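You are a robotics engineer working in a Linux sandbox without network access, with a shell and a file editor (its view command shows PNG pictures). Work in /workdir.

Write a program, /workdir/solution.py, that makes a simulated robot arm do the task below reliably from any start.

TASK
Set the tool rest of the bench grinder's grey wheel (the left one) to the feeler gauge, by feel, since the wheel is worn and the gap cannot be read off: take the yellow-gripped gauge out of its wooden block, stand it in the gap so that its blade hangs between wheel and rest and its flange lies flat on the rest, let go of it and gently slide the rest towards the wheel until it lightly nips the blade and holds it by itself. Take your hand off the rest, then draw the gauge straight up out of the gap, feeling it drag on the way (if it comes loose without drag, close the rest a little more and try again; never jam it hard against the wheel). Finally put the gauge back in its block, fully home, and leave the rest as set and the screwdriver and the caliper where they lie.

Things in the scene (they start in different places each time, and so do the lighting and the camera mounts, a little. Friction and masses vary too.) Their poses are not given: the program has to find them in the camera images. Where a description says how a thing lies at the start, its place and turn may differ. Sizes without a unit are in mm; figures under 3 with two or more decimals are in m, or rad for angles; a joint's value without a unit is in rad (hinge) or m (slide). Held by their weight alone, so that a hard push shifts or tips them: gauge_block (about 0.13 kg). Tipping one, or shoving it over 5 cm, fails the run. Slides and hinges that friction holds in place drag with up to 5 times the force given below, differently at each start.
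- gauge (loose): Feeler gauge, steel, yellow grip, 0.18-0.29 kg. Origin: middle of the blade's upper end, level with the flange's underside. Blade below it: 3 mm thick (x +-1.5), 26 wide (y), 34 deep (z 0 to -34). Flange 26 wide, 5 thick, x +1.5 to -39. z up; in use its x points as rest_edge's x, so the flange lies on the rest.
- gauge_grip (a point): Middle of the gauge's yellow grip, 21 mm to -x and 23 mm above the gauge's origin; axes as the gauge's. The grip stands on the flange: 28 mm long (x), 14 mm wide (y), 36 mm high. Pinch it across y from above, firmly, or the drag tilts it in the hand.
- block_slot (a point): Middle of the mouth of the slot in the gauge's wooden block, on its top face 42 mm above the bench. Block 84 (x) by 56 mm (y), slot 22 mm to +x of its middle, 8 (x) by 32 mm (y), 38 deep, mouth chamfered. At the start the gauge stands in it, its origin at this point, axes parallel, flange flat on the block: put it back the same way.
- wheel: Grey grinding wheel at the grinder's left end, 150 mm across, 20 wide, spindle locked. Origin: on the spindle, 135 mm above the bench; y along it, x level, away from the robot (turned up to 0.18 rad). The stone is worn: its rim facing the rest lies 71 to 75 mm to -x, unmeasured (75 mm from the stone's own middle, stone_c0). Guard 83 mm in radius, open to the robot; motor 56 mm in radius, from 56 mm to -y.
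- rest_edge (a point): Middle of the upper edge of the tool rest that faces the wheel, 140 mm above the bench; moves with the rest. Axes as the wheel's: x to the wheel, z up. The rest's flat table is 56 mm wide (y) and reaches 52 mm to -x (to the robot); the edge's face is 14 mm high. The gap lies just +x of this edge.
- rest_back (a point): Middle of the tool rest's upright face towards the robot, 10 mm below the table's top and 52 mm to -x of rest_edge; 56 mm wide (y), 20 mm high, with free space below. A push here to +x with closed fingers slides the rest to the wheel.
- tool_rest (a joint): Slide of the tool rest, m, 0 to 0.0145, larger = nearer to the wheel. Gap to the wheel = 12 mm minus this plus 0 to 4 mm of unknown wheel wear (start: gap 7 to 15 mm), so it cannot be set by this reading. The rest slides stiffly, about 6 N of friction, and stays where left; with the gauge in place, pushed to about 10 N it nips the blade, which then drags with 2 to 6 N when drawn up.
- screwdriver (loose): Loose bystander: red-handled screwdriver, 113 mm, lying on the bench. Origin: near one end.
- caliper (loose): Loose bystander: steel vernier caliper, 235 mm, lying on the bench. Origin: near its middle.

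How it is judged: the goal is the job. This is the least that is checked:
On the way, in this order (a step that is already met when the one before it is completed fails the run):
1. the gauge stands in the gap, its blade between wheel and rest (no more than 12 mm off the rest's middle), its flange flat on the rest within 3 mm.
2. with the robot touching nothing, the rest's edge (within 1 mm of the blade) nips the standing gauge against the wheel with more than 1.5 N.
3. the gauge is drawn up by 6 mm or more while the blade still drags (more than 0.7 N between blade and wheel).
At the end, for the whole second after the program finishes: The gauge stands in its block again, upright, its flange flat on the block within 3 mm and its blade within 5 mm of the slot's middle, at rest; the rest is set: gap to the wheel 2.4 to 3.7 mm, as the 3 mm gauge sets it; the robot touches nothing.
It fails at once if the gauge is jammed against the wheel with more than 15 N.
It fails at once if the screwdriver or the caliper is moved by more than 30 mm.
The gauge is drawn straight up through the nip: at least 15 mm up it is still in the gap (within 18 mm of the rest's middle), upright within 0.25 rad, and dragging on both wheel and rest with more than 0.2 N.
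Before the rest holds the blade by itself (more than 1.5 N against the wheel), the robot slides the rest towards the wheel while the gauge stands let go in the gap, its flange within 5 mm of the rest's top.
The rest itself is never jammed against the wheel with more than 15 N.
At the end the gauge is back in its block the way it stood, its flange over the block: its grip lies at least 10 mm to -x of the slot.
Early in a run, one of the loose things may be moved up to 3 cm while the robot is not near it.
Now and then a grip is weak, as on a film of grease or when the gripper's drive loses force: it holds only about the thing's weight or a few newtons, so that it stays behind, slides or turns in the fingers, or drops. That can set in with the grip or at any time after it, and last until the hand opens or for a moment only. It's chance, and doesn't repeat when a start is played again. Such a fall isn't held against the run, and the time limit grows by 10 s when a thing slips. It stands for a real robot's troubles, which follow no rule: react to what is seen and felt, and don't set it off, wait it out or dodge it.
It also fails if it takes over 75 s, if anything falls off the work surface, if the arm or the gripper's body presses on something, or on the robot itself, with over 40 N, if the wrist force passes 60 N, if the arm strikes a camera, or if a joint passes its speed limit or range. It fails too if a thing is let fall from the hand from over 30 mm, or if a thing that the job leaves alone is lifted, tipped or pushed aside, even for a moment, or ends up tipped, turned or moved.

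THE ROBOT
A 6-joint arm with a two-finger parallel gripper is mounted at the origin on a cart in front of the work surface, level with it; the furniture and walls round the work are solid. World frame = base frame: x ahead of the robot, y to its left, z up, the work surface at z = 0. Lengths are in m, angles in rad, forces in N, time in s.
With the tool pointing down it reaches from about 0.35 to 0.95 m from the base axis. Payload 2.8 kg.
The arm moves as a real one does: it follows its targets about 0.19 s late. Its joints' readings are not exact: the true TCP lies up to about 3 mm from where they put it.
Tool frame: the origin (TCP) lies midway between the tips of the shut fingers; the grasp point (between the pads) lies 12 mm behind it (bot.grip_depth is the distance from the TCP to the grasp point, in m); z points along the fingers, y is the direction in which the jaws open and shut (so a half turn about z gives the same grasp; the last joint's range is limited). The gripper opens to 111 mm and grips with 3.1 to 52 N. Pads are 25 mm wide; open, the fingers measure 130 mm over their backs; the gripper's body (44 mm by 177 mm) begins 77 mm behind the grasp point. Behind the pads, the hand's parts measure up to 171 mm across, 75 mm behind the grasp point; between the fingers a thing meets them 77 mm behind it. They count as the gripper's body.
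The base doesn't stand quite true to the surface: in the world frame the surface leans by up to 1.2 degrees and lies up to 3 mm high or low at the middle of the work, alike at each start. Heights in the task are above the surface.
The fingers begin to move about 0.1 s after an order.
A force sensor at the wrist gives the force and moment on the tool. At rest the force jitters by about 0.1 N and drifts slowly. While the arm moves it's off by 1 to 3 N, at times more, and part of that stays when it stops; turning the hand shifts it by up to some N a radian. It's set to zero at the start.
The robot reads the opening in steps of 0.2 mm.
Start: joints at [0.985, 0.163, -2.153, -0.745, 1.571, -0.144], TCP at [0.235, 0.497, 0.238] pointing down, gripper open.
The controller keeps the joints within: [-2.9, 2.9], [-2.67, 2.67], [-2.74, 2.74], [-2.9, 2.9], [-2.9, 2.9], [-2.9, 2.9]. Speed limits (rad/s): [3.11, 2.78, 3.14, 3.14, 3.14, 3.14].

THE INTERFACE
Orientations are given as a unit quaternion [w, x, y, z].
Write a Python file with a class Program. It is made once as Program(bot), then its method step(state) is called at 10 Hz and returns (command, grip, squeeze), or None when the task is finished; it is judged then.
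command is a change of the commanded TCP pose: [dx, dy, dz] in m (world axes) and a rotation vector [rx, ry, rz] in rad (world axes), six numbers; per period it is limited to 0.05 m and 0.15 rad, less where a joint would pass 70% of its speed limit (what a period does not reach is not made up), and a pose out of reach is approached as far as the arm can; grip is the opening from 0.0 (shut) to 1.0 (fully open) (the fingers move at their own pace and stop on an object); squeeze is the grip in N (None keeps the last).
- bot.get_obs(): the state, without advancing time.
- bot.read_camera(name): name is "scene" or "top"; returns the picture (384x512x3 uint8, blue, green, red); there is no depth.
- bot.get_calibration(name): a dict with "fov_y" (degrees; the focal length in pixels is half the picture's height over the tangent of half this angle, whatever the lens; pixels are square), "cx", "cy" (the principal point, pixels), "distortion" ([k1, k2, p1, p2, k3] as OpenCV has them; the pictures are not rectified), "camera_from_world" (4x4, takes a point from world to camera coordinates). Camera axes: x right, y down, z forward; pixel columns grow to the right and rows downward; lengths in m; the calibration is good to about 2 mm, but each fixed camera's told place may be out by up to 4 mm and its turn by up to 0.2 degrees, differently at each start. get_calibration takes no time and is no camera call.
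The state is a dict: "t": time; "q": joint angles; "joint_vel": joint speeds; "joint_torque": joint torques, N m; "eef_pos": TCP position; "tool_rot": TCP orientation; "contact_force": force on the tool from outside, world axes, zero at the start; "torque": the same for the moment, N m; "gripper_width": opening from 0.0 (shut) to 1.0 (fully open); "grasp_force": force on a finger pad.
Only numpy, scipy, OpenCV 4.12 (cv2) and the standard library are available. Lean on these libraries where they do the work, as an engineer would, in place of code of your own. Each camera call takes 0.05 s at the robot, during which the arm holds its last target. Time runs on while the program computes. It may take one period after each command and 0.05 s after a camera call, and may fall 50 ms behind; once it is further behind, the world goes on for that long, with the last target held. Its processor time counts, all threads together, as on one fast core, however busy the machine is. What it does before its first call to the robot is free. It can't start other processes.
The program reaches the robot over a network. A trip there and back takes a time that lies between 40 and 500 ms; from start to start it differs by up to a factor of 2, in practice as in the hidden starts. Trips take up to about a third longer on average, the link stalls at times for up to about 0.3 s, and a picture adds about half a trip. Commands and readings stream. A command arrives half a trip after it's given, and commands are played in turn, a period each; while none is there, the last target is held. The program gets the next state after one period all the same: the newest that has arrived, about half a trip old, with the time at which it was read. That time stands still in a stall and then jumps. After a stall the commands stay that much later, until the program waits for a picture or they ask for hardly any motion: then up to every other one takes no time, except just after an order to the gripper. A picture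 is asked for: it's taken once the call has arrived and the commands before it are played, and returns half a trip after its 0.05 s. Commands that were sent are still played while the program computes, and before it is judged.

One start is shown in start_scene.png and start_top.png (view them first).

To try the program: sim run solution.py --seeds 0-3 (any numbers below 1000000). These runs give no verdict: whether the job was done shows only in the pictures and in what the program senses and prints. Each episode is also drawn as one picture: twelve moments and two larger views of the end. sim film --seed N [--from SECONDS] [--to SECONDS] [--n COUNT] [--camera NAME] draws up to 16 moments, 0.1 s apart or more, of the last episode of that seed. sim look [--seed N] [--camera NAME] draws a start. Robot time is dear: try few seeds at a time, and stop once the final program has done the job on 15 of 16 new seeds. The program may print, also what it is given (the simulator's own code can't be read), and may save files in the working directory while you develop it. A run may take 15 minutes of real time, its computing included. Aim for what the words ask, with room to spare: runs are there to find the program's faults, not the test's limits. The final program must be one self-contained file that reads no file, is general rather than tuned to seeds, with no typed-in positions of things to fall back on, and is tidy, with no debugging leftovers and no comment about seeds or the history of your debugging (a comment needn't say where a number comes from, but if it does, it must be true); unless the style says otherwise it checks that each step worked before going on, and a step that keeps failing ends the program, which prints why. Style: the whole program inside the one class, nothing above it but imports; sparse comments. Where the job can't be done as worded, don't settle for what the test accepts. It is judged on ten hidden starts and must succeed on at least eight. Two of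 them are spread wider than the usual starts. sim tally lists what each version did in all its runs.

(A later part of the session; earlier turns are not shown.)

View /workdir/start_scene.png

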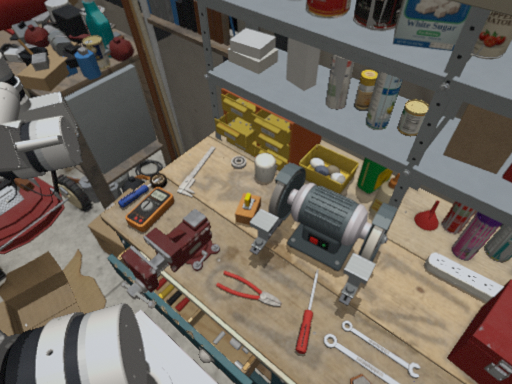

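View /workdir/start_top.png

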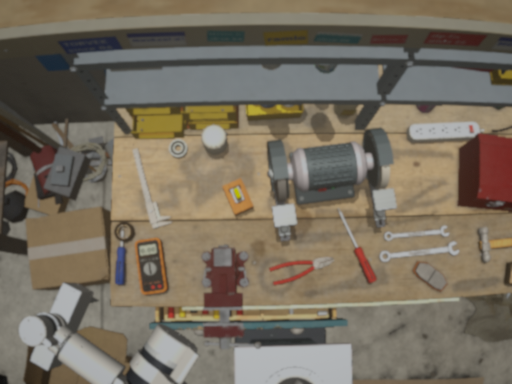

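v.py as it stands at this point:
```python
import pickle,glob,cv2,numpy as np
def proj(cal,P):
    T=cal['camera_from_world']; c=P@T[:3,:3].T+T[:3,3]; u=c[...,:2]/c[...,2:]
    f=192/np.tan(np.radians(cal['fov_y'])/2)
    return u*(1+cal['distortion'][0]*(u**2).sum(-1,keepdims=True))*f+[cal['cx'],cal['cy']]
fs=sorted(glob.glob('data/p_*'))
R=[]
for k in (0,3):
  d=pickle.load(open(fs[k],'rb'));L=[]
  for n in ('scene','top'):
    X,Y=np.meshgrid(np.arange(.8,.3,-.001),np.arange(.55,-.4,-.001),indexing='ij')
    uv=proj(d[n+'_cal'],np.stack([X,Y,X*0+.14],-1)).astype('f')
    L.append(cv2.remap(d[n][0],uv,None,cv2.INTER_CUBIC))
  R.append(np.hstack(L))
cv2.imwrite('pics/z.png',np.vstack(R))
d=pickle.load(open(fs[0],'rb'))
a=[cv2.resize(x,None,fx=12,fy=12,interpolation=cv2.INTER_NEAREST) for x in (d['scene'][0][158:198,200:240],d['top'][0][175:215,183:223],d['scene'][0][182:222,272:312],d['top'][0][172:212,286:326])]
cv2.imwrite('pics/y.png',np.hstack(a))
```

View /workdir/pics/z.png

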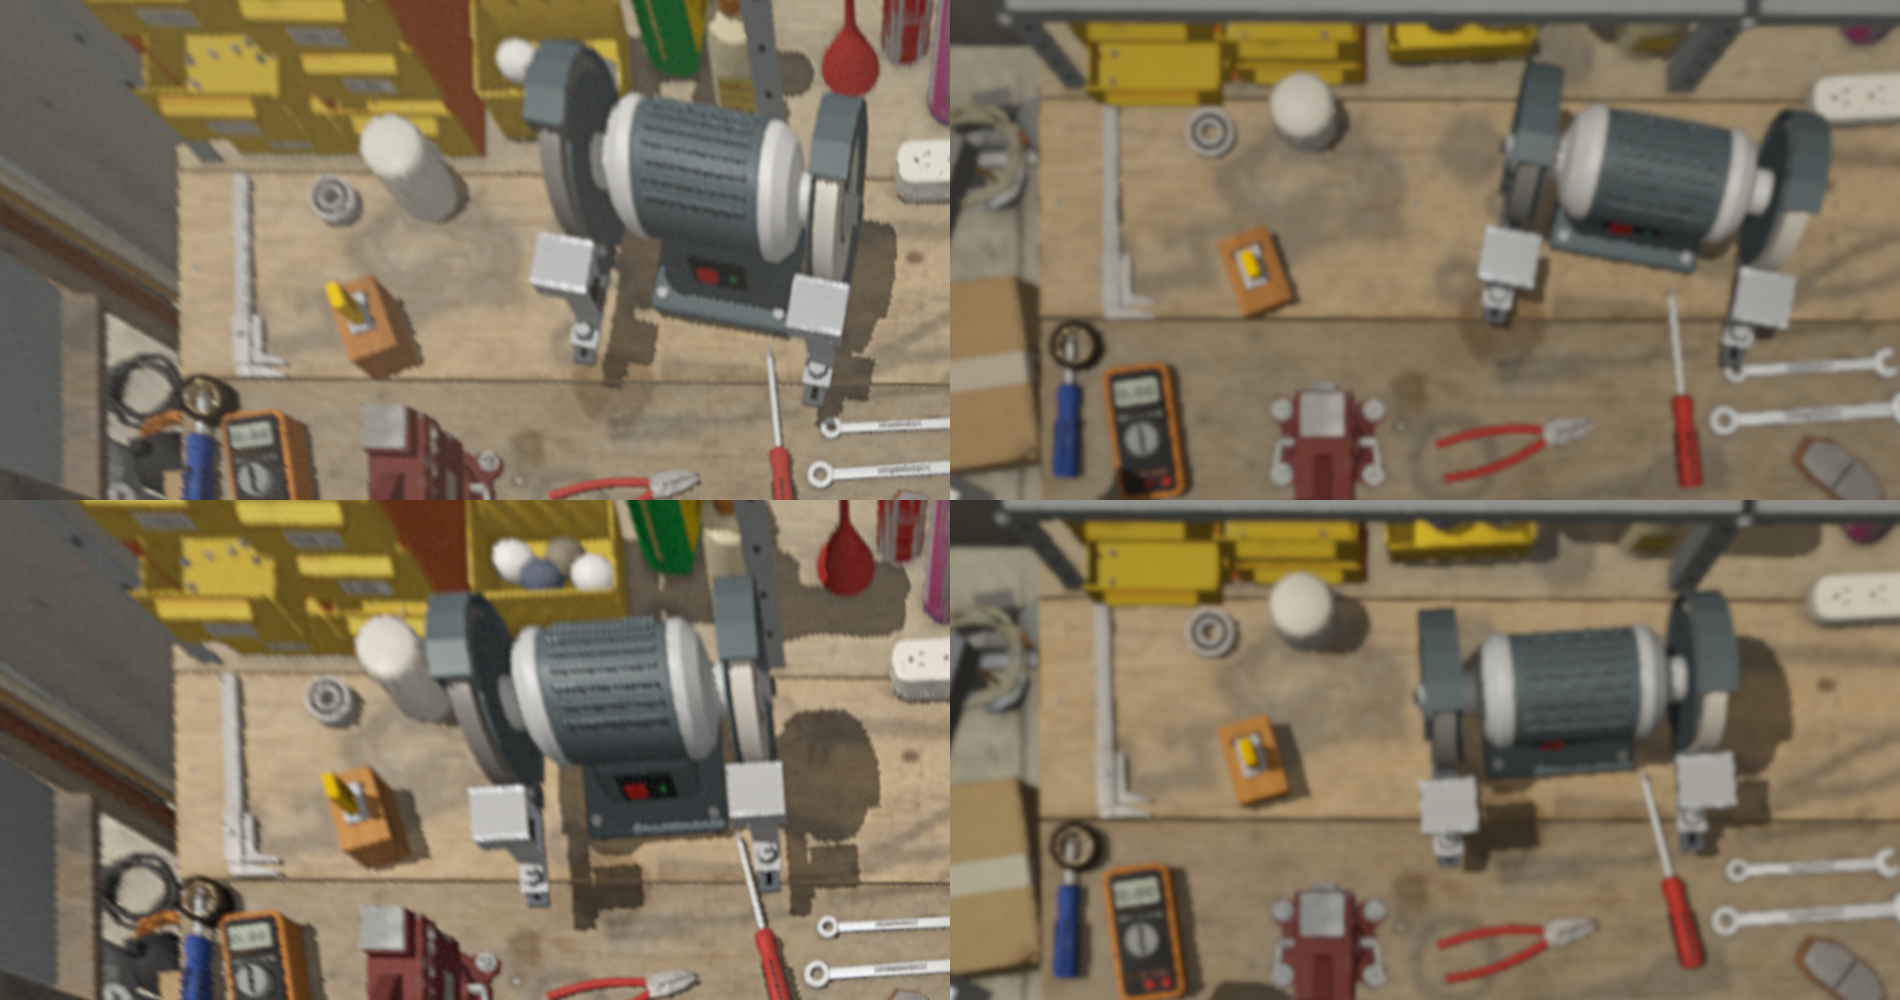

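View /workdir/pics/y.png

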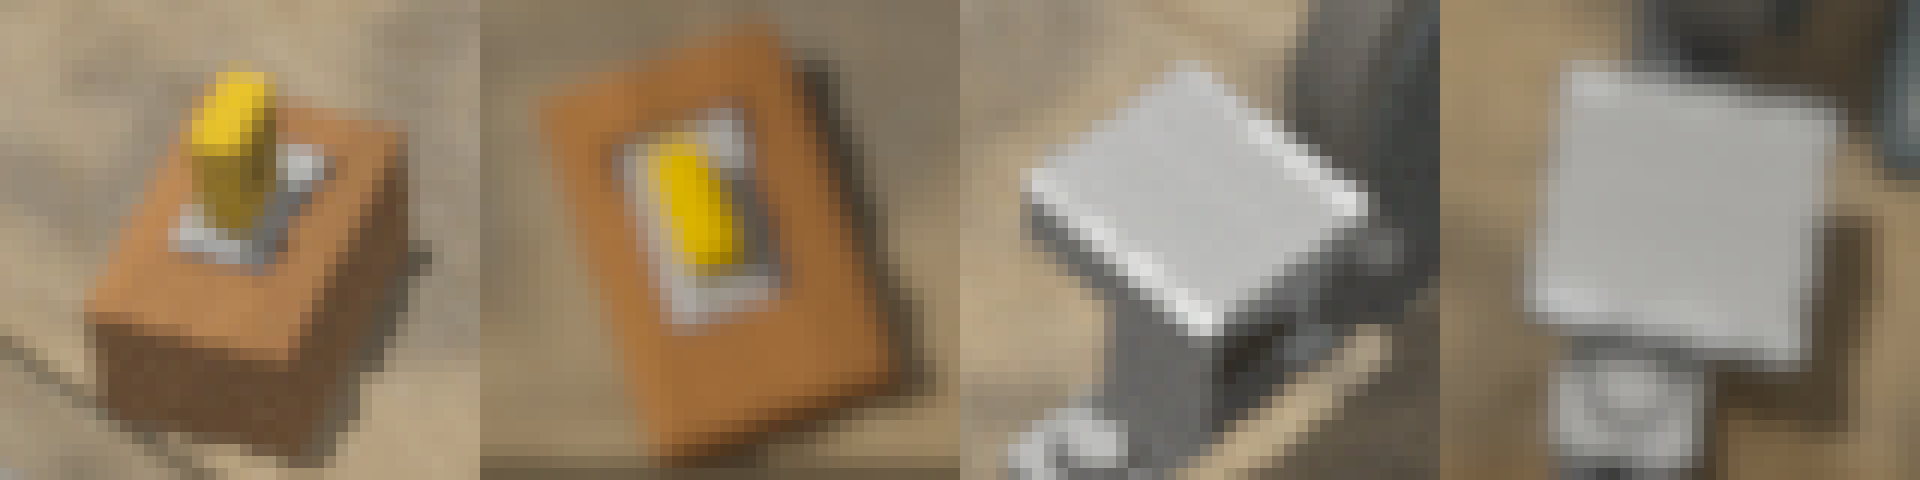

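```bash
cd /workdir; cat > vis.py <<'E'
import itertools
import cv2
import numpy as np
from scipy.optimize import least_squares
from scipy.spatial.transform import Rotation

class V:
    BLOCK = ((-.064, .020), (-.028, .028), (-.042, 0.))
    TABLE = ((-.052, 0.), (-.028, .028), (0., 0.))
    GRIP = ((-.035, -.007), (-.007, .007), (.005, .041))
    FLANGE = ((-.039, .0015), (-.013, .013), (.005, .005))
    BLOCK_TOP, REST_TOP = .042, .140

    @staticmethod
    def turn(yaw):
        c, s = np.cos(yaw), np.sin(yaw)
        return np.array([[c, -s, 0], [s, c, 0], [0, 0, 1]])

    def at(self, pose, local):
        return pose[:3] + np.asarray(local) @ self.turn(pose[3]).T

    def project(self, cam, points):
        cal = self.cal[cam]
        T = cal["camera_from_world"]
        c = points @ T[:3, :3].T + T[:3, 3]
        u = c[..., :2] / c[..., 2:]
        r2 = (u * u).sum(-1, keepdims=True)
        k1, k2, _, _, k3 = cal["distortion"]
        f = 192 / np.tan(np.radians(cal["fov_y"]) / 2)
        return f * u * (1 + r2 * (k1 + r2 * (k2 + r2 * k3))) + [cal["cx"], cal["cy"]]

    def eye(self, cam):
        return np.linalg.inv(self.cal[cam]["camera_from_world"])[:3, 3]

    def plan_view(self, cam, z):
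        x, y = np.meshgrid(np.arange(.3, .85, .002), np.arange(-.45, .6, .002), indexing="ij")
        grid = np.stack([x, y, np.full_like(x, z)], -1)
        return grid, cv2.remap(self.img[cam], self.project(cam, grid).astype("f"), None, cv2.INTER_LINEAR)

    def box_edges(self, cam, box, pose):
        eye = (self.eye(cam) - pose[:3]) @ self.turn(pose[3])
        seen = [(eye[a] < box[a][0], eye[a] > box[a][1]) for a in range(3)]
        edges = set()
        for i, j in itertools.combinations(itertools.product((0, 1), repeat=3), 2):
            shared = [a for a in range(3) if i[a] == j[a]]
            ends = tuple(tuple(box[a][k[a]] for a in range(3)) for k in (i, j))
            if len(shared) == 2 and ends[0] != ends[1] and any(seen[a][i[a]] for a in shared):
                if cam == 'scene' or (i[2] and j[2]):
                    edges.add(ends)
        return sorted(edges)

    def fit_edges(self, cam, boxes, pose, reaches=(3., 2., 1.5)):
        pose = np.array(pose, float)
        edges = np.array([e for box in boxes for e in self.box_edges(cam, box, pose)])
        pts, along = [], []
        for a, b in edges:
            length = np.linalg.norm(b - a)
            s = np.linspace(.003, length - .003, int(length / .003))[:, None] / length
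            pts.append(a + s * (b - a)); along.append(np.tile((b - a) / length, (len(s), 1)))
        pts, along = np.vstack(pts), np.vstack(along)
        for reach in reaches:
            uv = self.project(cam, self.at(pose, pts))
            t = self.project(cam, self.at(pose, pts + .001 * along)) - uv
            normal = t[:, ::-1] * [1, -1] / np.linalg.norm(t, axis=1, keepdims=True)
            offsets = np.arange(-reach - .5, reach + .51, .125)
            probes = uv[:, None] + offsets[:, None] * normal[:, None]
            profile = cv2.remap(self.img[cam], probes.astype("f"), None, cv2.INTER_CUBIC)
            contrast = np.linalg.norm(profile[:, 8:] - profile[:, :-8], axis=2)
            peak = contrast.argmax(1)
            shift = offsets[4:-4][peak]
            weight = np.clip(contrast.max(1) / 25, 0, 1) * (np.abs(shift) < reach - .01)
            found = uv + shift[:, None] * normal
            def misfit(d):
                moved = pose + [d[0], d[1], 0, d[2]]
                return ((self.project(cam, self.at(moved, pts)) - found) * normal).sum(1)
            d = least_squares(lambda d: weight * misfit(d), np.zeros(3), loss="soft_l1", f_scale=.3, x_scale=[.001, .001, .03], max_nfev=8).x
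            score = np.mean(weight * (np.abs(misfit(d)) < .7))
            pose = pose + [d[0], d[1], 0, d[2]]
        return pose, score

    def match(self, feature, size, yaws, margin=.008):
        u, v = np.mgrid[-32:33, -32:33] * .002
        scores = []
        for yaw in yaws:
            c, s = np.cos(yaw), np.sin(yaw)
            out = np.maximum(np.abs(c * u + s * v) - size[0] / 2, np.abs(c * v - s * u) - size[1] / 2)
            inside, ring = out < 0, (out > 0) & (out < margin)
            scores.append(cv2.filter2D(feature, -1, (inside / inside.sum() - ring / ring.sum()).astype("f")))
        return np.array(scores)

    @staticmethod
    def yellow(img):
        b, g, r = cv2.split(img)
        return np.clip(((g - b) - 1.2 * np.abs(r - g)) / (g + 10) * 5 - .6, 0, 1)

    @staticmethod
    def orange(img):
        b, g, r = cv2.split(img)
        return np.clip((r - g) / (r + 10) * 10 - 1.7, 0, 1) * np.clip((g - b) / (g + 10) * 10 - 1.5, 0, 1)

    def find_block(self):
        grid, plan = self.plan_view("top", self.BLOCK_TOP)
        yaws = np.arange(-1.2, 1.21, .12)
        o=self.orange(plan)
        scores = self.match(o, (.084, .056), yaws)
        scores *= cv2.dilate(cv2.blur(self.yellow(self.plan_view("top", self.BLOCK_TOP + .041)[1]), (5, 5)), np.ones((5, 5)))
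        k, i, j = np.unravel_index(scores.argmax(), scores.shape)
        self.dbg=scores.max()
        return np.r_[self.at(np.r_[grid[i, j], yaws[k]], [.022, 0, 0]), yaws[k]]

    def find_rests(self):
        pale = []
        for cam in self.cal:
            grid, plan = self.plan_view(cam, self.REST_TOP)
            blue = plan[..., 0]
            pale.append(blue / np.median(blue))
        yaws = np.arange(-.4, .41, .04)
        scores = self.match(np.minimum(*pale), (.052, .056), yaws)
        best=(-9,)
        for score, yaw in zip(scores, yaws):
            to_right = self.turn(yaw) @ [0, -.26, 0]
            right = np.roll(cv2.dilate(score, np.ones((7, 7))), -np.rint(to_right[:2] / .002).astype(int), (0, 1))
            both = score + right - np.abs(score-right)/2
            i, j = np.unravel_index(both.argmax(), both.shape)
            if both[i,j]>best[0]: best=both[i,j],np.r_[grid[i, j], yaw]
        self.dbg=best[0]
        p=best[1]
        return np.r_[self.at(p,[.026,0,0]),p[3]], np.r_[self.at(p,[.026,-.26,0]),p[3]]

if __name__=='__main__':
    import pickle,glob,time
    cv2.setNumThreads(1)
    np.set_printoptions(precision=1,suppress=True,linewidth=200)
    tiles=[];D=[]
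    for f in sorted(glob.glob('data/p_*')):
        d=pickle.load(open(f,'rb'));v=V()
        v.cal={n:d[n+'_cal'] for n in('scene','top')};v.img={n:d[n][0].astype('f') for n in v.cal}
        t=time.process_time()
        b=v.find_block();s1=v.dbg;l,r=v.find_rests();s2=v.dbg
        t1=time.process_time()
        print('coarse',b*1e3,l*1e3,round(s1,2),round(s2,2));row=[];dd=[]
        for c in v.cal:
            B,sb=v.fit_edges(c,[v.BLOCK],b);L,sl=v.fit_edges(c,[v.TABLE],l);R,sr=v.fit_edges(c,[v.TABLE],r)
            G,sg=v.fit_edges(c,[v.GRIP],B,(1.5,1.5))
            rel=(R-L)[:3]@v.turn((L[3]+R[3])/2)
            print('  ',c[:3],B*1e3,L*1e3,'R',rel[:2]*1e3,round(R[3]*1e3),'base',round(1e3*np.arctan2((R-L)[0],-(R-L)[1])),'G',(G-B)*1e3,'B-L',(B-L)[:2]*1e3,np.array([sb,sl,sr,sg])*100)
            dd.append([B,L,R])
            for P,boxes in ((B,[(B,v.BLOCK),(G,v.GRIP)]),(L,[(L,v.TABLE)])):
                u=v.project(c,v.at(P,[-.022,0,0])).astype(int)-24
                im=cv2.resize(d[c][0][u[1]:u[1]+48,u[0]:u[0]+48],None,fx=5,fy=5,interpolation=cv2.INTER_CUBIC)
                for Q,bx in boxes:
                    for e in v.box_edges(c,bx,Q):
                        p=((v.project(c,v.at(Q,e))-u+.5)*5-.5)*16
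                        cv2.line(im,tuple(p[0].astype(int)),tuple(p[1].astype(int)),(255,0,0),1,cv2.LINE_AA,4)
                row.append(im)
        D.append(np.array(dd[0])-dd[1])
        tiles.append(np.hstack(row))
    print(t1-t,time.process_time()-t1); print(np.mean(D,0)*1e3,np.std(D,0)*1e3)
    cv2.imwrite('pics/z.png',np.vstack([np.hstack(tiles[i:i+2]) for i in range(0,12,2)]))
E
python3 vis.py
```

View /workdir/pics/z.png

```text
coarse [566.6 263.8  42.  360. ] [ 567.7  -14.1  140.  -160. ] 0.52 1.47
   sce [563.4 264.9  42.  337.9] [ 563.8  -15.6  140.  -176.4] R [   2.1 -259.7] -173 base -167 G [ -2.7   4.2   0.  211.8] B-L [ -0.4 280.6] [ 68.5  98.6 100.   74.7]
   top [567.7 264.2  42.  451.4] [ 569.5  -13.6  140.  -165.6] R [   4.1 -258.3] -187 base -161 G [  -1.7   -2.9    0.  -195.5] B-L [ -1.7 277.8] [46.  94.3 98.6 65.4]
coarse [ 580.   360.5   42.  1200. ] [513.7  52.1 140.  160. ] 0.4 1.46
   sce [ 586.9  374.4   42.  1166.1] [515.4  44.2 140.  149.6] R [   7.  -257.2] 160 base 182 G [ 3.2  4.1  0.  57. ] B-L [ 71.6 330.2] [ 48.  100.  100.   35.6]
   top [ 584.7  363.4   42.  1157.2] [513.5  51.8 140.  155. ] R [   7.2 -257.9] 163 base 187 G [-3.2  1.4  0.  21.9] B-L [ 71.2 311.6] [27.  98.6 98.4 46.4]
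coarse [516.6 205.8  42.  360. ] [539.8   3.1 140.  120. ] 0.59 1.53
   sce [517.1 207.4  42.  360.1] [537.5   3.8 140.  100.9] R [   7.9 -257.7] 93 base 127 G [ -2.5   3.8   0.  211.4] B-L [-20.4 203.6] [ 80.2 100.   94.3  68. ]
   top [515.9 203.9  42.  330.4] [540.    2.8 140.   87.9] R [  10.9 -258.7] 86 base 129 G [   0.3   -2.     0.  -110. ] B-L [-24.1 201.1] [62.7 92.9 99.2 65.4]
coarse [577.4 263.2  42.  240. ] [517.9  54.1 140.   80. ] 0.51 1.46
   sce [573.7 268.7  42.  287.9] [513.2  54.2 140.   83.9] R [   4.  -258.4] 69 base 92 G [ -1.5   4.1   0.  208. ] B-L [ 60.5 214.5] [ 79. 100. 100.  72.]
   top [580.4 266.6  42.  283.2] [521.   53.1 140.   58.6] R [   8.8 -259. ] 66 base 96 G [ -0.6  -1.8   0.  -41. ] B-L [ 59.5 213.4] [86.9 87.9 94.1 65.4]
coarse [576. 214.  42.  -0.] [ 571.8   16.9  140.  -120. ] 0.51 1.46
   sce [577.5 214.4  42.   49.9] [ 572.3   15.5  140.  -145.3] R [   4.6 -259.1] -154 base -132 G [ -1.6   3.1   0.  191.6] B-L [  5.2 198.9] [ 88.6  98.6 100.   75.1]
   top [571.9 214.   42.   78.6] [ 571.9   17.3  140.  -155.3] R [   5.1 -257.1] -152 base -134 G [  1.3   3.1   0.  181.3] B-L [ -0.  196.7] [ 48.8 100.   99.6  65.4]
coarse [548. 302.  42.  -0.] [527.7  40.1 140.  160. ] 0.51 1.74
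   sce [550.8 302.9  42.  -58.8] [527.1  37.2 140.  145.6] R [   3.7 -257.9] 144 base 159 G [ -3.2   4.9   0.  357. ] B-L [ 23.7 265.7] [ 82.5 100.  100.   74.1]
   top [546.4 299.1  42.  -45.3] [527.3  39.  140.  125.7] R [   9.3 -257.7] 116 base 157 G [ -0.6   5.2   0.  151.5] B-L [ 19.1 260.2] [ 49.6  98.6 100.   80.8]
coarse [ 579.4  124.8   42.  -240. ] [546. -12. 140.  -0.] 0.52 1.57
   sce [ 582.4  126.6   42.  -289.3] [546.4 -12.7 140.  -31.5] R [   1.2 -259.2] -44 base -33 G [ -0.6   4.1   0.  225.3] B-L [ 36.  139.3] [ 83.2 100.  100.   61.9]
   top [ 580.2  120.3   42.  -299.9] [546.9 -14.7 140.  -65.1] R [   8.6 -258.7] -56 base -27 G [  1.1   6.4   0.  207.1] B-L [ 33.3 135. ] [60.2 98.6 99.6 49.8]
coarse [516. 264.  42.  -0.] [553.9  63.9 140.  -80. ] 0.54 1.55
   sce [511.5 262.7  42.   -7.7] [ 549.6   60.6  140.  -105.4] R [   5.  -258.3] -95 base -81 G [ -1.7   4.4   0.  269. ] B-L [-38.1 202.1] [ 68.7  98.6 100.   73. ]
   top [516.7 263.7  42.  -23.5] [555.5  64.  140.  -97.7] R [   9.6 -258.8] -122 base -73 G [ -1.2   3.2   0.  194.7] B-L [-38.7 199.7] [62.5 97.  97.9 61.2]
coarse [576. 216.  42.  -0.] [515.8  57.1 140.  120. ] 0.45 1.92
   sce [581.8 216.5  42.  -22.3] [518.4  56.5 140.  110.5] R [   2.  -258.6] 109 base 117 G [ -1.9   3.9   0.  206.5] B-L [ 63.4 160.1] [ 82.9 100.  100.   76. ]
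   top [573.1 215.   42.   67.8] [516.1  57.1 140.  102.4] R [   5.9 -258.5] 90 base 119 G [ 0.5  2.8  0.  53.4] B-L [ 56.9 157.9] [ 35.6  92.9 100.   65.4]
coarse [528.6 223.8  42.  360. ] [ 573.8  -23.1  140.  -120. ] 0.54 1.53
   sce [531.4 226.3  42.  379. ] [ 573.7  -23.   140.  -113.1] R [   1.8 -259.6] -126 base -113 G [ -3.6   1.6   0.  171.3] B-L [-42.3 249.3] [ 83.7 100.   98.6  72. ]
   top [530.  224.8  42.  381.9] [ 573.5  -23.3  140.  -146.1] R [   8.2 -257.1] -132 base -107 G [  -1.5   -4.1    0.  -159. ] B-L [-43.5 248. ] [ 70.1  97.1 100.   61.5]
coarse [600.6 153.8  42.  360. ] [509.8   5.1 140.  120. ] 0.49 1.75
   sce [604.1 154.7  42.  339.5] [510.    3.  140.   98.5] R [   6.1 -257.6] 100 base 123 G [ -2.7   2.5   0.  167. ] B-L [ 94.1 151.7] [82.1 90.  93.4 66.7]
   top [603.8 154.3  42.  326.9] [511.3   4.6 140.   74. ] R [   9.5 -256.9] 105 base 127 G [  -0.1   -5.     0.  -208.3] B-L [ 92.5 149.8] [90.8 84.3 90.9 53.8]
coarse [616. 266.  42.  -0.] [543.8 -30.9 140.  120. ] 0.5 1.49
   sce [613.3 271.   42.  -34.7] [537.6 -31.5 140.  104.6] R [   4.2 -258.6] 89 base 113 G [ -1.5   4.5   0.  232.7] B-L [ 75.7 302.5] [ 83.7 100.  100.   70.6]
   top [618.7 263.2  42.  -55.2] [546.3 -31.5 140.   93.1] R [   4.7 -257.3] 103 base 116 G [ -1.4   7.8   0.  241.5] B-L [ 72.4 294.6] [ 64.8  94.3 100.   88.5]
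0.22237002599999967 0.0455760870000006
[[  0.4   3.2   0.  -12.2]
 [ -2.3  -1.2   0.   12.9]
 [ -3.3  -1.6   0.    7.5]] [[ 4.7  3.4  0.  43. ]
 [ 3.6  2.4  0.  14.5]
 [ 3.9  2.5  0.  12.5]]
```

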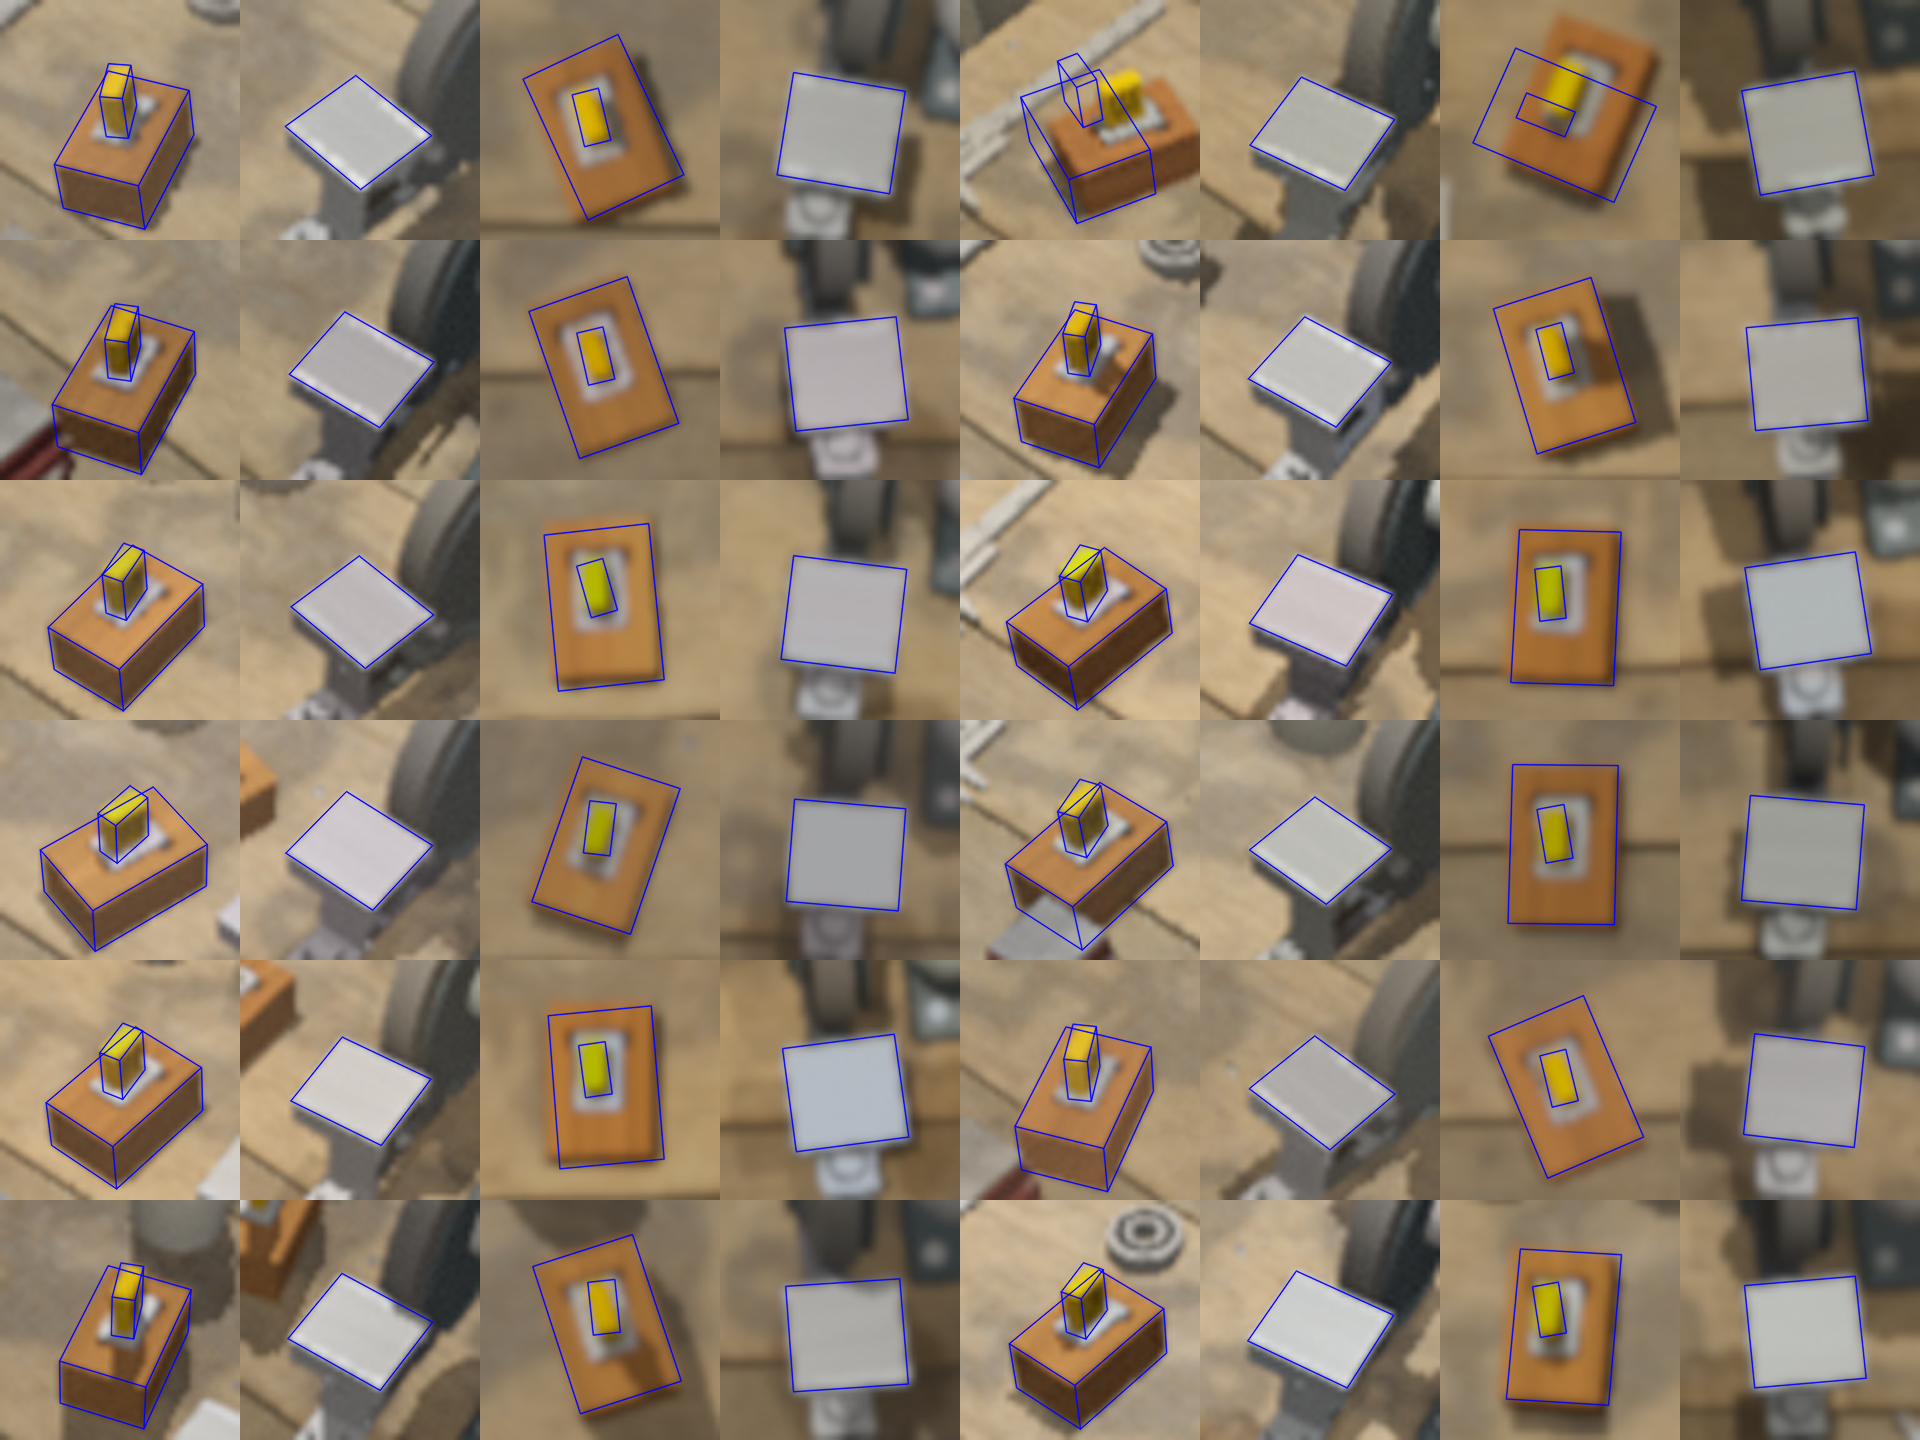

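```bash
cd /workdir; cat > v.py <<'E'
import pickle,glob,cv2,numpy as np
from vis import V
np.set_printoptions(precision=2,suppress=True,linewidth=200)
rows=[]
for f in sorted(glob.glob('data/p_*')):
    d=pickle.load(open(f,'rb'));v=V()
    v.cal={n:d[n+'_cal'] for n in('scene','top')};v.img={n:d[n][0].astype('f') for n in v.cal}
    l,r=v.find_rests();row=[]
    for c in v.cal:
        u=v.project(c,v.at(l,[-.026,0,0])); w=cv2.getRectSubPix(v.img[c],(7,7),tuple(u)).mean((0,1))
        print(c,w,np.median(v.plan_view(c,0)[1],(0,1))/w,end=' ')
        v.img[c]=v.img[c]*(180/w).astype('f')
    b=v.find_block();print(b,v.dbg)
    for c in v.cal:
        u=v.project(c,v.at(b,[-.022,0,0])).astype(int)-24
        im=v.img[c][u[1]:u[1]+48,u[0]:u[0]+48];B,G,R=cv2.split(im)
        row+=[im]+[np.dstack([x]*3) for x in ((R-G)*3,(2*G-B-R)*1.5,v.yellow(im)*255,v.orange(im)*255)]
    rows.append(np.hstack(row))
cv2.imwrite('pics/z.png',cv2.resize(np.clip(np.vstack(rows),0,255).astype('u1'),None,fx=3,fy=3,interpolation=0))
E
python3 v.py
```

View /workdir/pics/z.png

```text
scene [183.96 185.96 185.87] [0.61 0.71 0.78] top [164.18 167.71 168.39] [0.56 0.69 0.77] [0.57 0.26 0.04 0.36] 0.52201897
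scene [166.64 175.62 177.16] [0.61 0.72 0.82] top [150.93 161.04 162.5 ] [0.56 0.71 0.81] [ 0.61  0.33  0.04 -0.36] 0.41020355
scene [170.85 170.66 175.37] [0.61 0.73 0.79] top [175.43 174.03 180.89] [0.53 0.66 0.72] [0.52 0.21 0.04 0.36] 0.5478949
scene [187.09 190.55 192.73] [0.58 0.67 0.74] top [160.01 166.28 169.26] [0.58 0.72 0.8 ] [0.58 0.26 0.04 0.24] 0.5259553
scene [184.07 183.16 189.78] [0.62 0.75 0.82] top [177.94 176.27 179.92] [0.56 0.7  0.77] [ 0.58  0.21  0.04 -0.  ] 0.48524824
scene [195.18 195.72 205.54] [0.62 0.75 0.8 ] top [181.42 180.81 175.42] [0.52 0.66 0.79] [ 0.55  0.3   0.04 -0.  ] 0.41110897
scene [202.92 198.75 205.93] [0.59 0.71 0.77] top [165.89 163.93 163.08] [0.54 0.66 0.75] [ 0.58  0.12  0.04 -0.24] 0.5236075
scene [181.66 188.37 188.37] [0.65 0.75 0.83] top [152.33 158.47 158.21] [0.56 0.67 0.76] [ 0.52  0.26  0.04 -0.  ] 0.5363973
scene [198.36 204.32 209.98] [0.58 0.7  0.77] top [195.03 186.88 179.85] [0.48 0.66 0.79] [ 0.55  0.19  0.04 -1.2 ] 0.33983928
scene [168.7  171.4  174.45] [0.62 0.75 0.84] top [166.86 167.68 170.53] [0.55 0.7  0.79] [0.53 0.22 0.04 0.36] 0.56615794
scene [194.25 197.4  199.4 ] [0.43 0.51 0.57] top [167.32 170.71 172.12] [0.52 0.65 0.73] [0.6  0.15 0.04 0.36] 0.49928123
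scene [204.64 206.4  204.54] [0.59 0.69 0.78] top [186.58 191.21 188.93] [0.51 0.63 0.72] [ 0.62  0.27  0.04 -0.  ] 0.48352796
```

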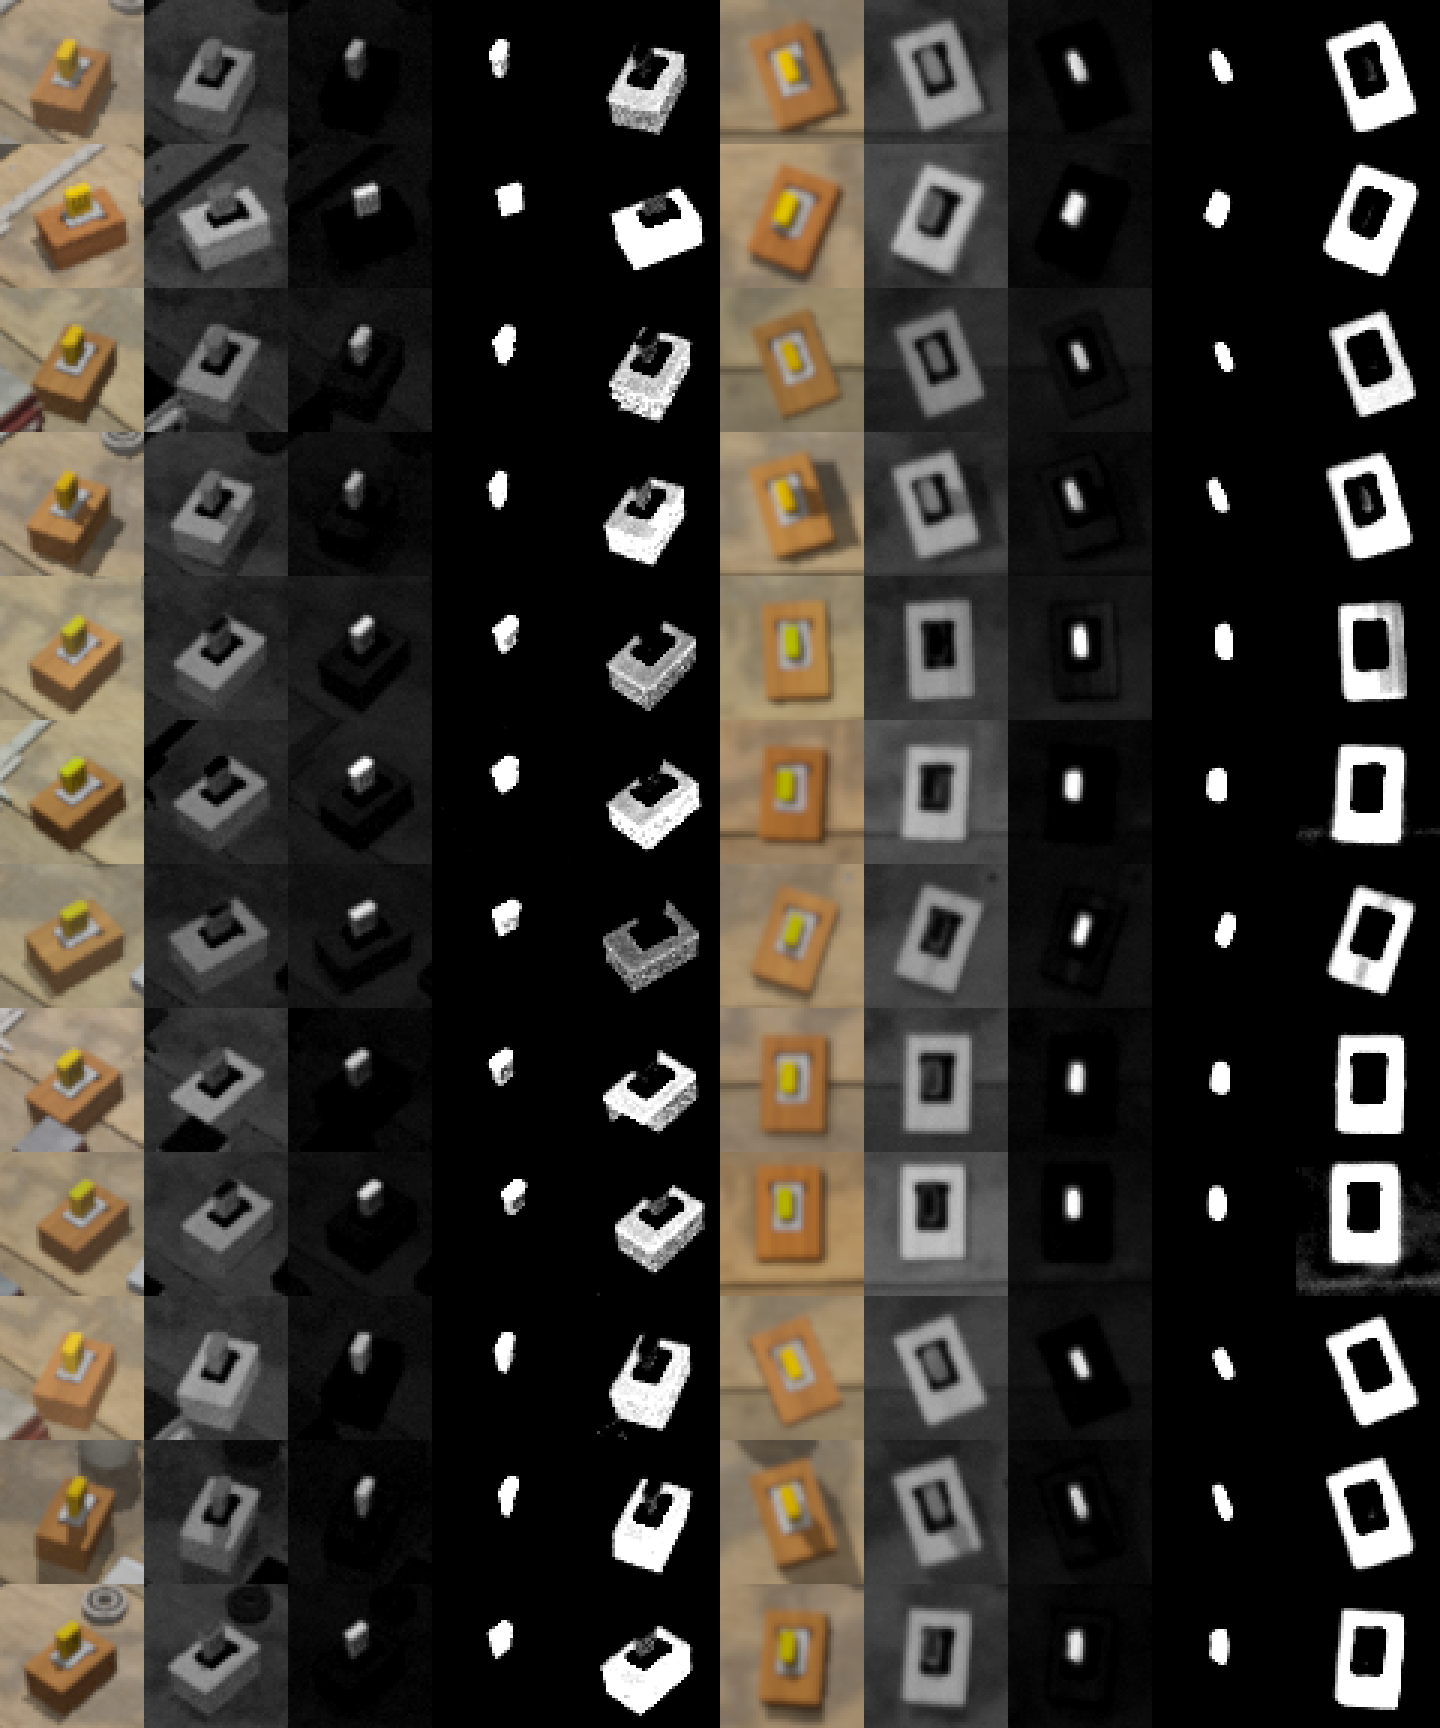

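```bash
cd /workdir; cat > vis2.py <<'E'
import cv2, numpy as np
from scipy.optimize import least_squares
from scipy.special import expit
from vis import V as V0
class V(V0):
    ORANGE=np.array([0,-1,1],'f');YELLOW=np.array([-1,2,-1],'f')
    def faces(self, cam, box, origin, rot):
        eye = (self.eye(cam) - origin) @ rot
        out = []
        for a in range(3):
            if not box[a][0] <= eye[a] <= box[a][1]:
                b, c = box[(a + 1) % 3], box[(a + 2) % 3]
                level = box[a][int(eye[a] > box[a][1])]
                quad = np.roll([[level, b[i], c[j]] for i, j in ((0, 0), (0, 1), (1, 1), (1, 0))], a, 1)
                out.append(quad if eye[a] > box[a][1] else quad[::-1])
        return self.project(cam, origin + np.array(out) @ rot.T)
    @staticmethod
    def depth(quads, pixels):
        side = np.roll(quads, -1, 1) - quads
        normal = side[..., ::-1] * [-1, 1] / np.linalg.norm(side, axis=2, keepdims=True)
        return normal @ pixels.T - (normal * quads).sum(2)[..., None]
    def fit_box(self, cam, colour, box, pose, hidden=()):
        pose=np.array(pose)
        quads = self.faces(cam, box, pose[:3], self.turn(pose[3]))
        lo, hi = quads.min((0, 1)).astype(int) - 4, quads.max((0, 1)).astype(int) + 6
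        pixels = np.mgrid[lo[0]:hi[0], lo[1]:hi[1]].reshape(2, -1).T
        keep = self.depth(quads, pixels).min(1).max(0) > -4
        for other in hidden:
            keep &= self.depth(self.faces(cam, other, pose[:3], self.turn(pose[3])), pixels).min(1).max(0) < -2
        pixels = pixels[keep]
        seen = self.img[cam][pixels[:, 1], pixels[:, 0]] @ colour
        def misfit(d):
            p = pose + [d[0], d[1], 0, d[2]]
            e = expit(self.depth(self.faces(cam, box, p[:3], self.turn(p[3])), pixels) * d[3])
            cover = np.clip(e[:,0]+e[:,2]-1,0,1)*np.clip(e[:,1]+e[:,3]-1,0,1)
            A = np.vstack([cover, np.ones(len(seen))]).T
            return A @ np.linalg.lstsq(A, seen, rcond=None)[0] - seen
        fit = least_squares(misfit, [0, 0, 0, 2.], x_scale=[.001, .001, .03, .5], loss="soft_l1", f_scale=5, max_nfev=12, ftol=1e-3)
        d=fit.x
        self.blur=d[3]
        return pose + [d[0], d[1], 0, d[2]], 1 - fit.fun.var() / seen.var()
    def find_block(self):
        grid, plan = self.plan_view("top", self.BLOCK_TOP)
        yaws = np.arange(-1.2, 1.21, .15)
        o=cv2.morphologyEx(np.minimum(plan@self.ORANGE,70),cv2.MORPH_CLOSE,cv2.getStructuringElement(cv2.MORPH_ELLIPSE,(21,21)))
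        scores = self.match(o, (.084, .056), yaws)
        y=self.plan_view("top", self.BLOCK_TOP + .041)[1]@self.YELLOW
        scores *= cv2.dilate(y, np.ones((7, 7)))>50
        k, i, j = np.unravel_index(scores.argmax(), scores.shape)
        self.dbg=scores.max()
        return np.r_[self.at(np.r_[grid[i, j], yaws[k]], [.022, 0, 0]), yaws[k]]
if __name__=='__main__':
    import pickle,glob,time
    cv2.setNumThreads(1)
    np.set_printoptions(precision=1,suppress=True,linewidth=200)
    D=[]
    for f in sorted(glob.glob('data/p_*')):
        d=pickle.load(open(f,'rb'));v=V()
        v.cal={n:d[n+'_cal'] for n in('scene','top')};v.img={n:d[n][0].astype('f') for n in v.cal}
        b=v.find_block();s1=v.dbg;l,r=v.find_rests();s2=v.dbg
        t1=time.process_time();dd=[];print(b*1e3,s1)
        for c in v.cal:
            B,sb=v.fit_box(c,v.ORANGE,v.BLOCK,b,[v.GRIP,v.FLANGE]);B,sb=v.fit_box(c,v.ORANGE,v.BLOCK,B,[v.GRIP,v.FLANGE]);bl=v.blur
            L,sl=v.fit_edges(c,[v.TABLE],l);R,sr=v.fit_edges(c,[v.TABLE],r)
            G,sg=v.fit_box(c,v.YELLOW,v.GRIP,B)
            g=v.at(G,[-.021,0,0])-v.at(B,[-.021,0,0])
            print('  ',c[:3],B*1e3,L*1e3,'G',g[:2]*1e3,round((G-B)[3]*1e3),'B-L',(B-L)[:2]*1e3,np.array([sb,sl,sr,sg,bl])*100)
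            dd.append([B,L,R,B-L,R-L])
        D.append(np.array(dd[0])-dd[1])
    print(time.process_time()-t1); print(np.mean(D,0)*1e3,np.std(D,0)*1e3)
E
python3 vis2.py
```

```text
[567.  264.5  42.  300. ] 24.90175
   sce [567.  264.5  42.  300. ] [ 563.8  -15.6  140.  -176.4] G [-4.4 -1.2] 139 B-L [  3.2 280.1] [  nan  98.6 100.   93.2 200. ]
   top [567.  264.5  42.  300. ] [ 569.5  -13.6  140.  -165.6] G [-0.  -1.7] 72 B-L [ -2.5 278.1] [  nan  94.3  98.6  95.  200. ]
[ 607.8  326.4   42.  -450. ] 27.133816
   sce [ 607.8  326.4   42.  -450. ] [515.4  44.2 140.  149.6] G [ 2.2 -5.1] 42 B-L [ 92.4 282.2] [ nan 100. 100.  91. 200.]
   top [ 607.8  326.4   42.  -450. ] [513.5  51.8 140.  155. ] G [-1.2  0.4] 111 B-L [ 94.3 274.6] [  nan  98.6  98.4  97.8 200. ]
[517.  204.5  42.  300. ] 22.805235
   sce [517.  204.5  42.  300. ] [537.5   3.8 140.  100.9] G [-1.9 -0.1] 129 B-L [-20.5 200.7] [  nan 100.   94.3  89.7 200. ]
   top [517.  204.5  42.  300. ] [540.    2.8 140.   87.9] G [-0.6 -1.3] 4 B-L [-23.  201.7] [  nan  92.9  99.2  86.5 200. ]
[581.  266.5  42.  300. ] 24.493727
   sce [581.  266.5  42.  300. ] [513.2  54.2 140.   83.9] G [-8.5  0.9] 158 B-L [ 67.9 212.3] [  nan 100.  100.   89.9 200. ]
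   top [581.  266.5  42.  300. ] [521.   53.1 140.   58.6] G [-1.2 -0.4] -7 B-L [ 60.1 213.4] [  nan  87.9  94.1  92.2 200. ]
[578. 214.  42.  -0.] 24.682158
   sce [578. 214.  42.  -0.] [ 572.3   15.5  140.  -145.3] G [-1.9 -2.2] 57 B-L [  5.7 198.5] [  nan  98.6 100.   93.3 200. ]
   top [578. 214.  42.  -0.] [ 571.9   17.3  140.  -155.3] G [-2.4 -1.9] 52 B-L [  6.1 196.7] [  nan 100.   99.6  94.1 200. ]
[550. 304.  42.  -0.] 24.866167
   sce [550. 304.  42.  -0.] [527.1  37.2 140.  145.6] G [-1.5 -2.6] 19 B-L [ 22.9 266.8] [  nan 100.  100.   92.6 200. ]
   top [550. 304.  42.  -0.] [527.3  39.  140.  125.7] G [-1.9 -1.1] -21 B-L [ 22.7 265. ] [  nan  98.6 100.   97.4 200. ]
[ 581.   123.5   42.  -300. ] 21.463167
   sce [ 581.   123.5   42.  -300. ] [546.4 -12.7 140.  -31.5] G [-0.8  1.2] 24 B-L [ 34.6 136.2] [ nan 100. 100.  94. 200.]
   top [ 581.   123.5   42.  -300. ] [546.9 -14.7 140.  -65.1] G [-1.9 -0.7] 52 B-L [ 34.1 138.2] [  nan  98.6  99.6  93.9 200. ]
[516. 264.  42.  -0.] 25.069723
   sce [516. 264.  42.  -0.] [ 549.6   60.6  140.  -105.4] G [-6.4 -3.2] 19 B-L [-33.6 203.4] [  nan  98.6 100.   94.9 200. ]
   top [516. 264.  42.  -0.] [555.5  64.  140.  -97.7] G [-2.  -0.5] -45 B-L [-39.5 200. ] [  nan  97.   97.9  95.3 200. ]
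[578. 216.  42.  -0.] 26.664654
   sce [578. 216.  42.  -0.] [518.4  56.5 140.  110.5] G [1.6 0.3] 20 B-L [ 59.6 159.5] [  nan 100.  100.   96.2 200. ]
   top [578. 216.  42.  -0.] [516.1  57.1 140.  102.4] G [-2.5 -0.5] 22 B-L [ 61.9 158.9] [  nan  92.9 100.   95.6 200. ]
[529.  222.5  42.  300. ] 25.650648
   sce [529.  222.5  42.  300. ] [ 573.7  -23.   140.  -113.1] G [ 1.3 -0.2] 159 B-L [-44.7 245.5] [  nan 100.   98.6  91.9 200. ]
   top [529.  222.5  42.  300. ] [ 573.5  -23.3  140.  -146.1] G [-0.8 -1. ] 59 B-L [-44.5 245.8] [  nan  97.1 100.   93.6 200. ]
[605.  154.5  42.  300. ] 24.807713
   sce [605.  154.5  42.  300. ] [510.    3.  140.   98.5] G [-2.7 -2.6] 116 B-L [ 95.  151.5] [  nan  90.   93.4  94.6 200. ]
   top [605.  154.5  42.  300. ] [511.3   4.6 140.   74. ] G [-2.1 -0. ] 65 B-L [ 93.7 149.9] [  nan  84.3  90.9  90.5 200. ]
[620. 268.  42.  -0.] 27.00308
   sce [620. 268.  42.  -0.] [537.6 -31.5 140.  104.6] G [-8.6  1.7] 3 B-L [ 82.4 299.5] [  nan 100.  100.   93.2 200. ]
   top [620. 268.  42.  -0.] [546.3 -31.5 140.   93.1] G [-1.6 -0.2] 25 B-L [ 73.7 299.5] [  nan  94.3 100.   97.1 200. ]
0.03805298499999976
[[  0.    0.    0.    0. ]
 [ -2.3  -1.2   0.   12.9]
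 [ -3.3  -1.6   0.    7.5]
 [  2.3   1.2   0.  -12.9]
 [ -1.   -0.4   0.   -5.5]] [[ 0.   0.   0.   0. ]
 [ 3.6  2.4  0.  14.5]
 [ 3.9  2.5  0.  12.5]
 [ 3.6  2.4  0.  14.5]
 [ 0.8  1.   0.  20.6]]
/workdir/vis2.py:20: RuntimeWarning: invalid value encountered in divide
  normal = side[..., ::-1] * [-1, 1] / np.linalg.norm(side, axis=2, keepdims=True)
/workdir/vis2.py:41: RuntimeWarning: Degrees of freedom <= 0 for slice
  return pose + [d[0], d[1], 0, d[2]], 1 - fit.fun.var() / seen.var()
numpy/_core/_methods.py:180: RuntimeWarning: invalid value encountered in divide
  arrmean = um.true_divide(arrmean, div, out=arrmean,
numpy/_core/_methods.py:214: RuntimeWarning: invalid value encountered in scalar divide
  ret = ret.dtype.type(ret / rcount)
numpy/_core/_methods.py:214: RuntimeWarning: invalid value encountered in divide
  ret = ret.dtype.type(ret / rcount)
```

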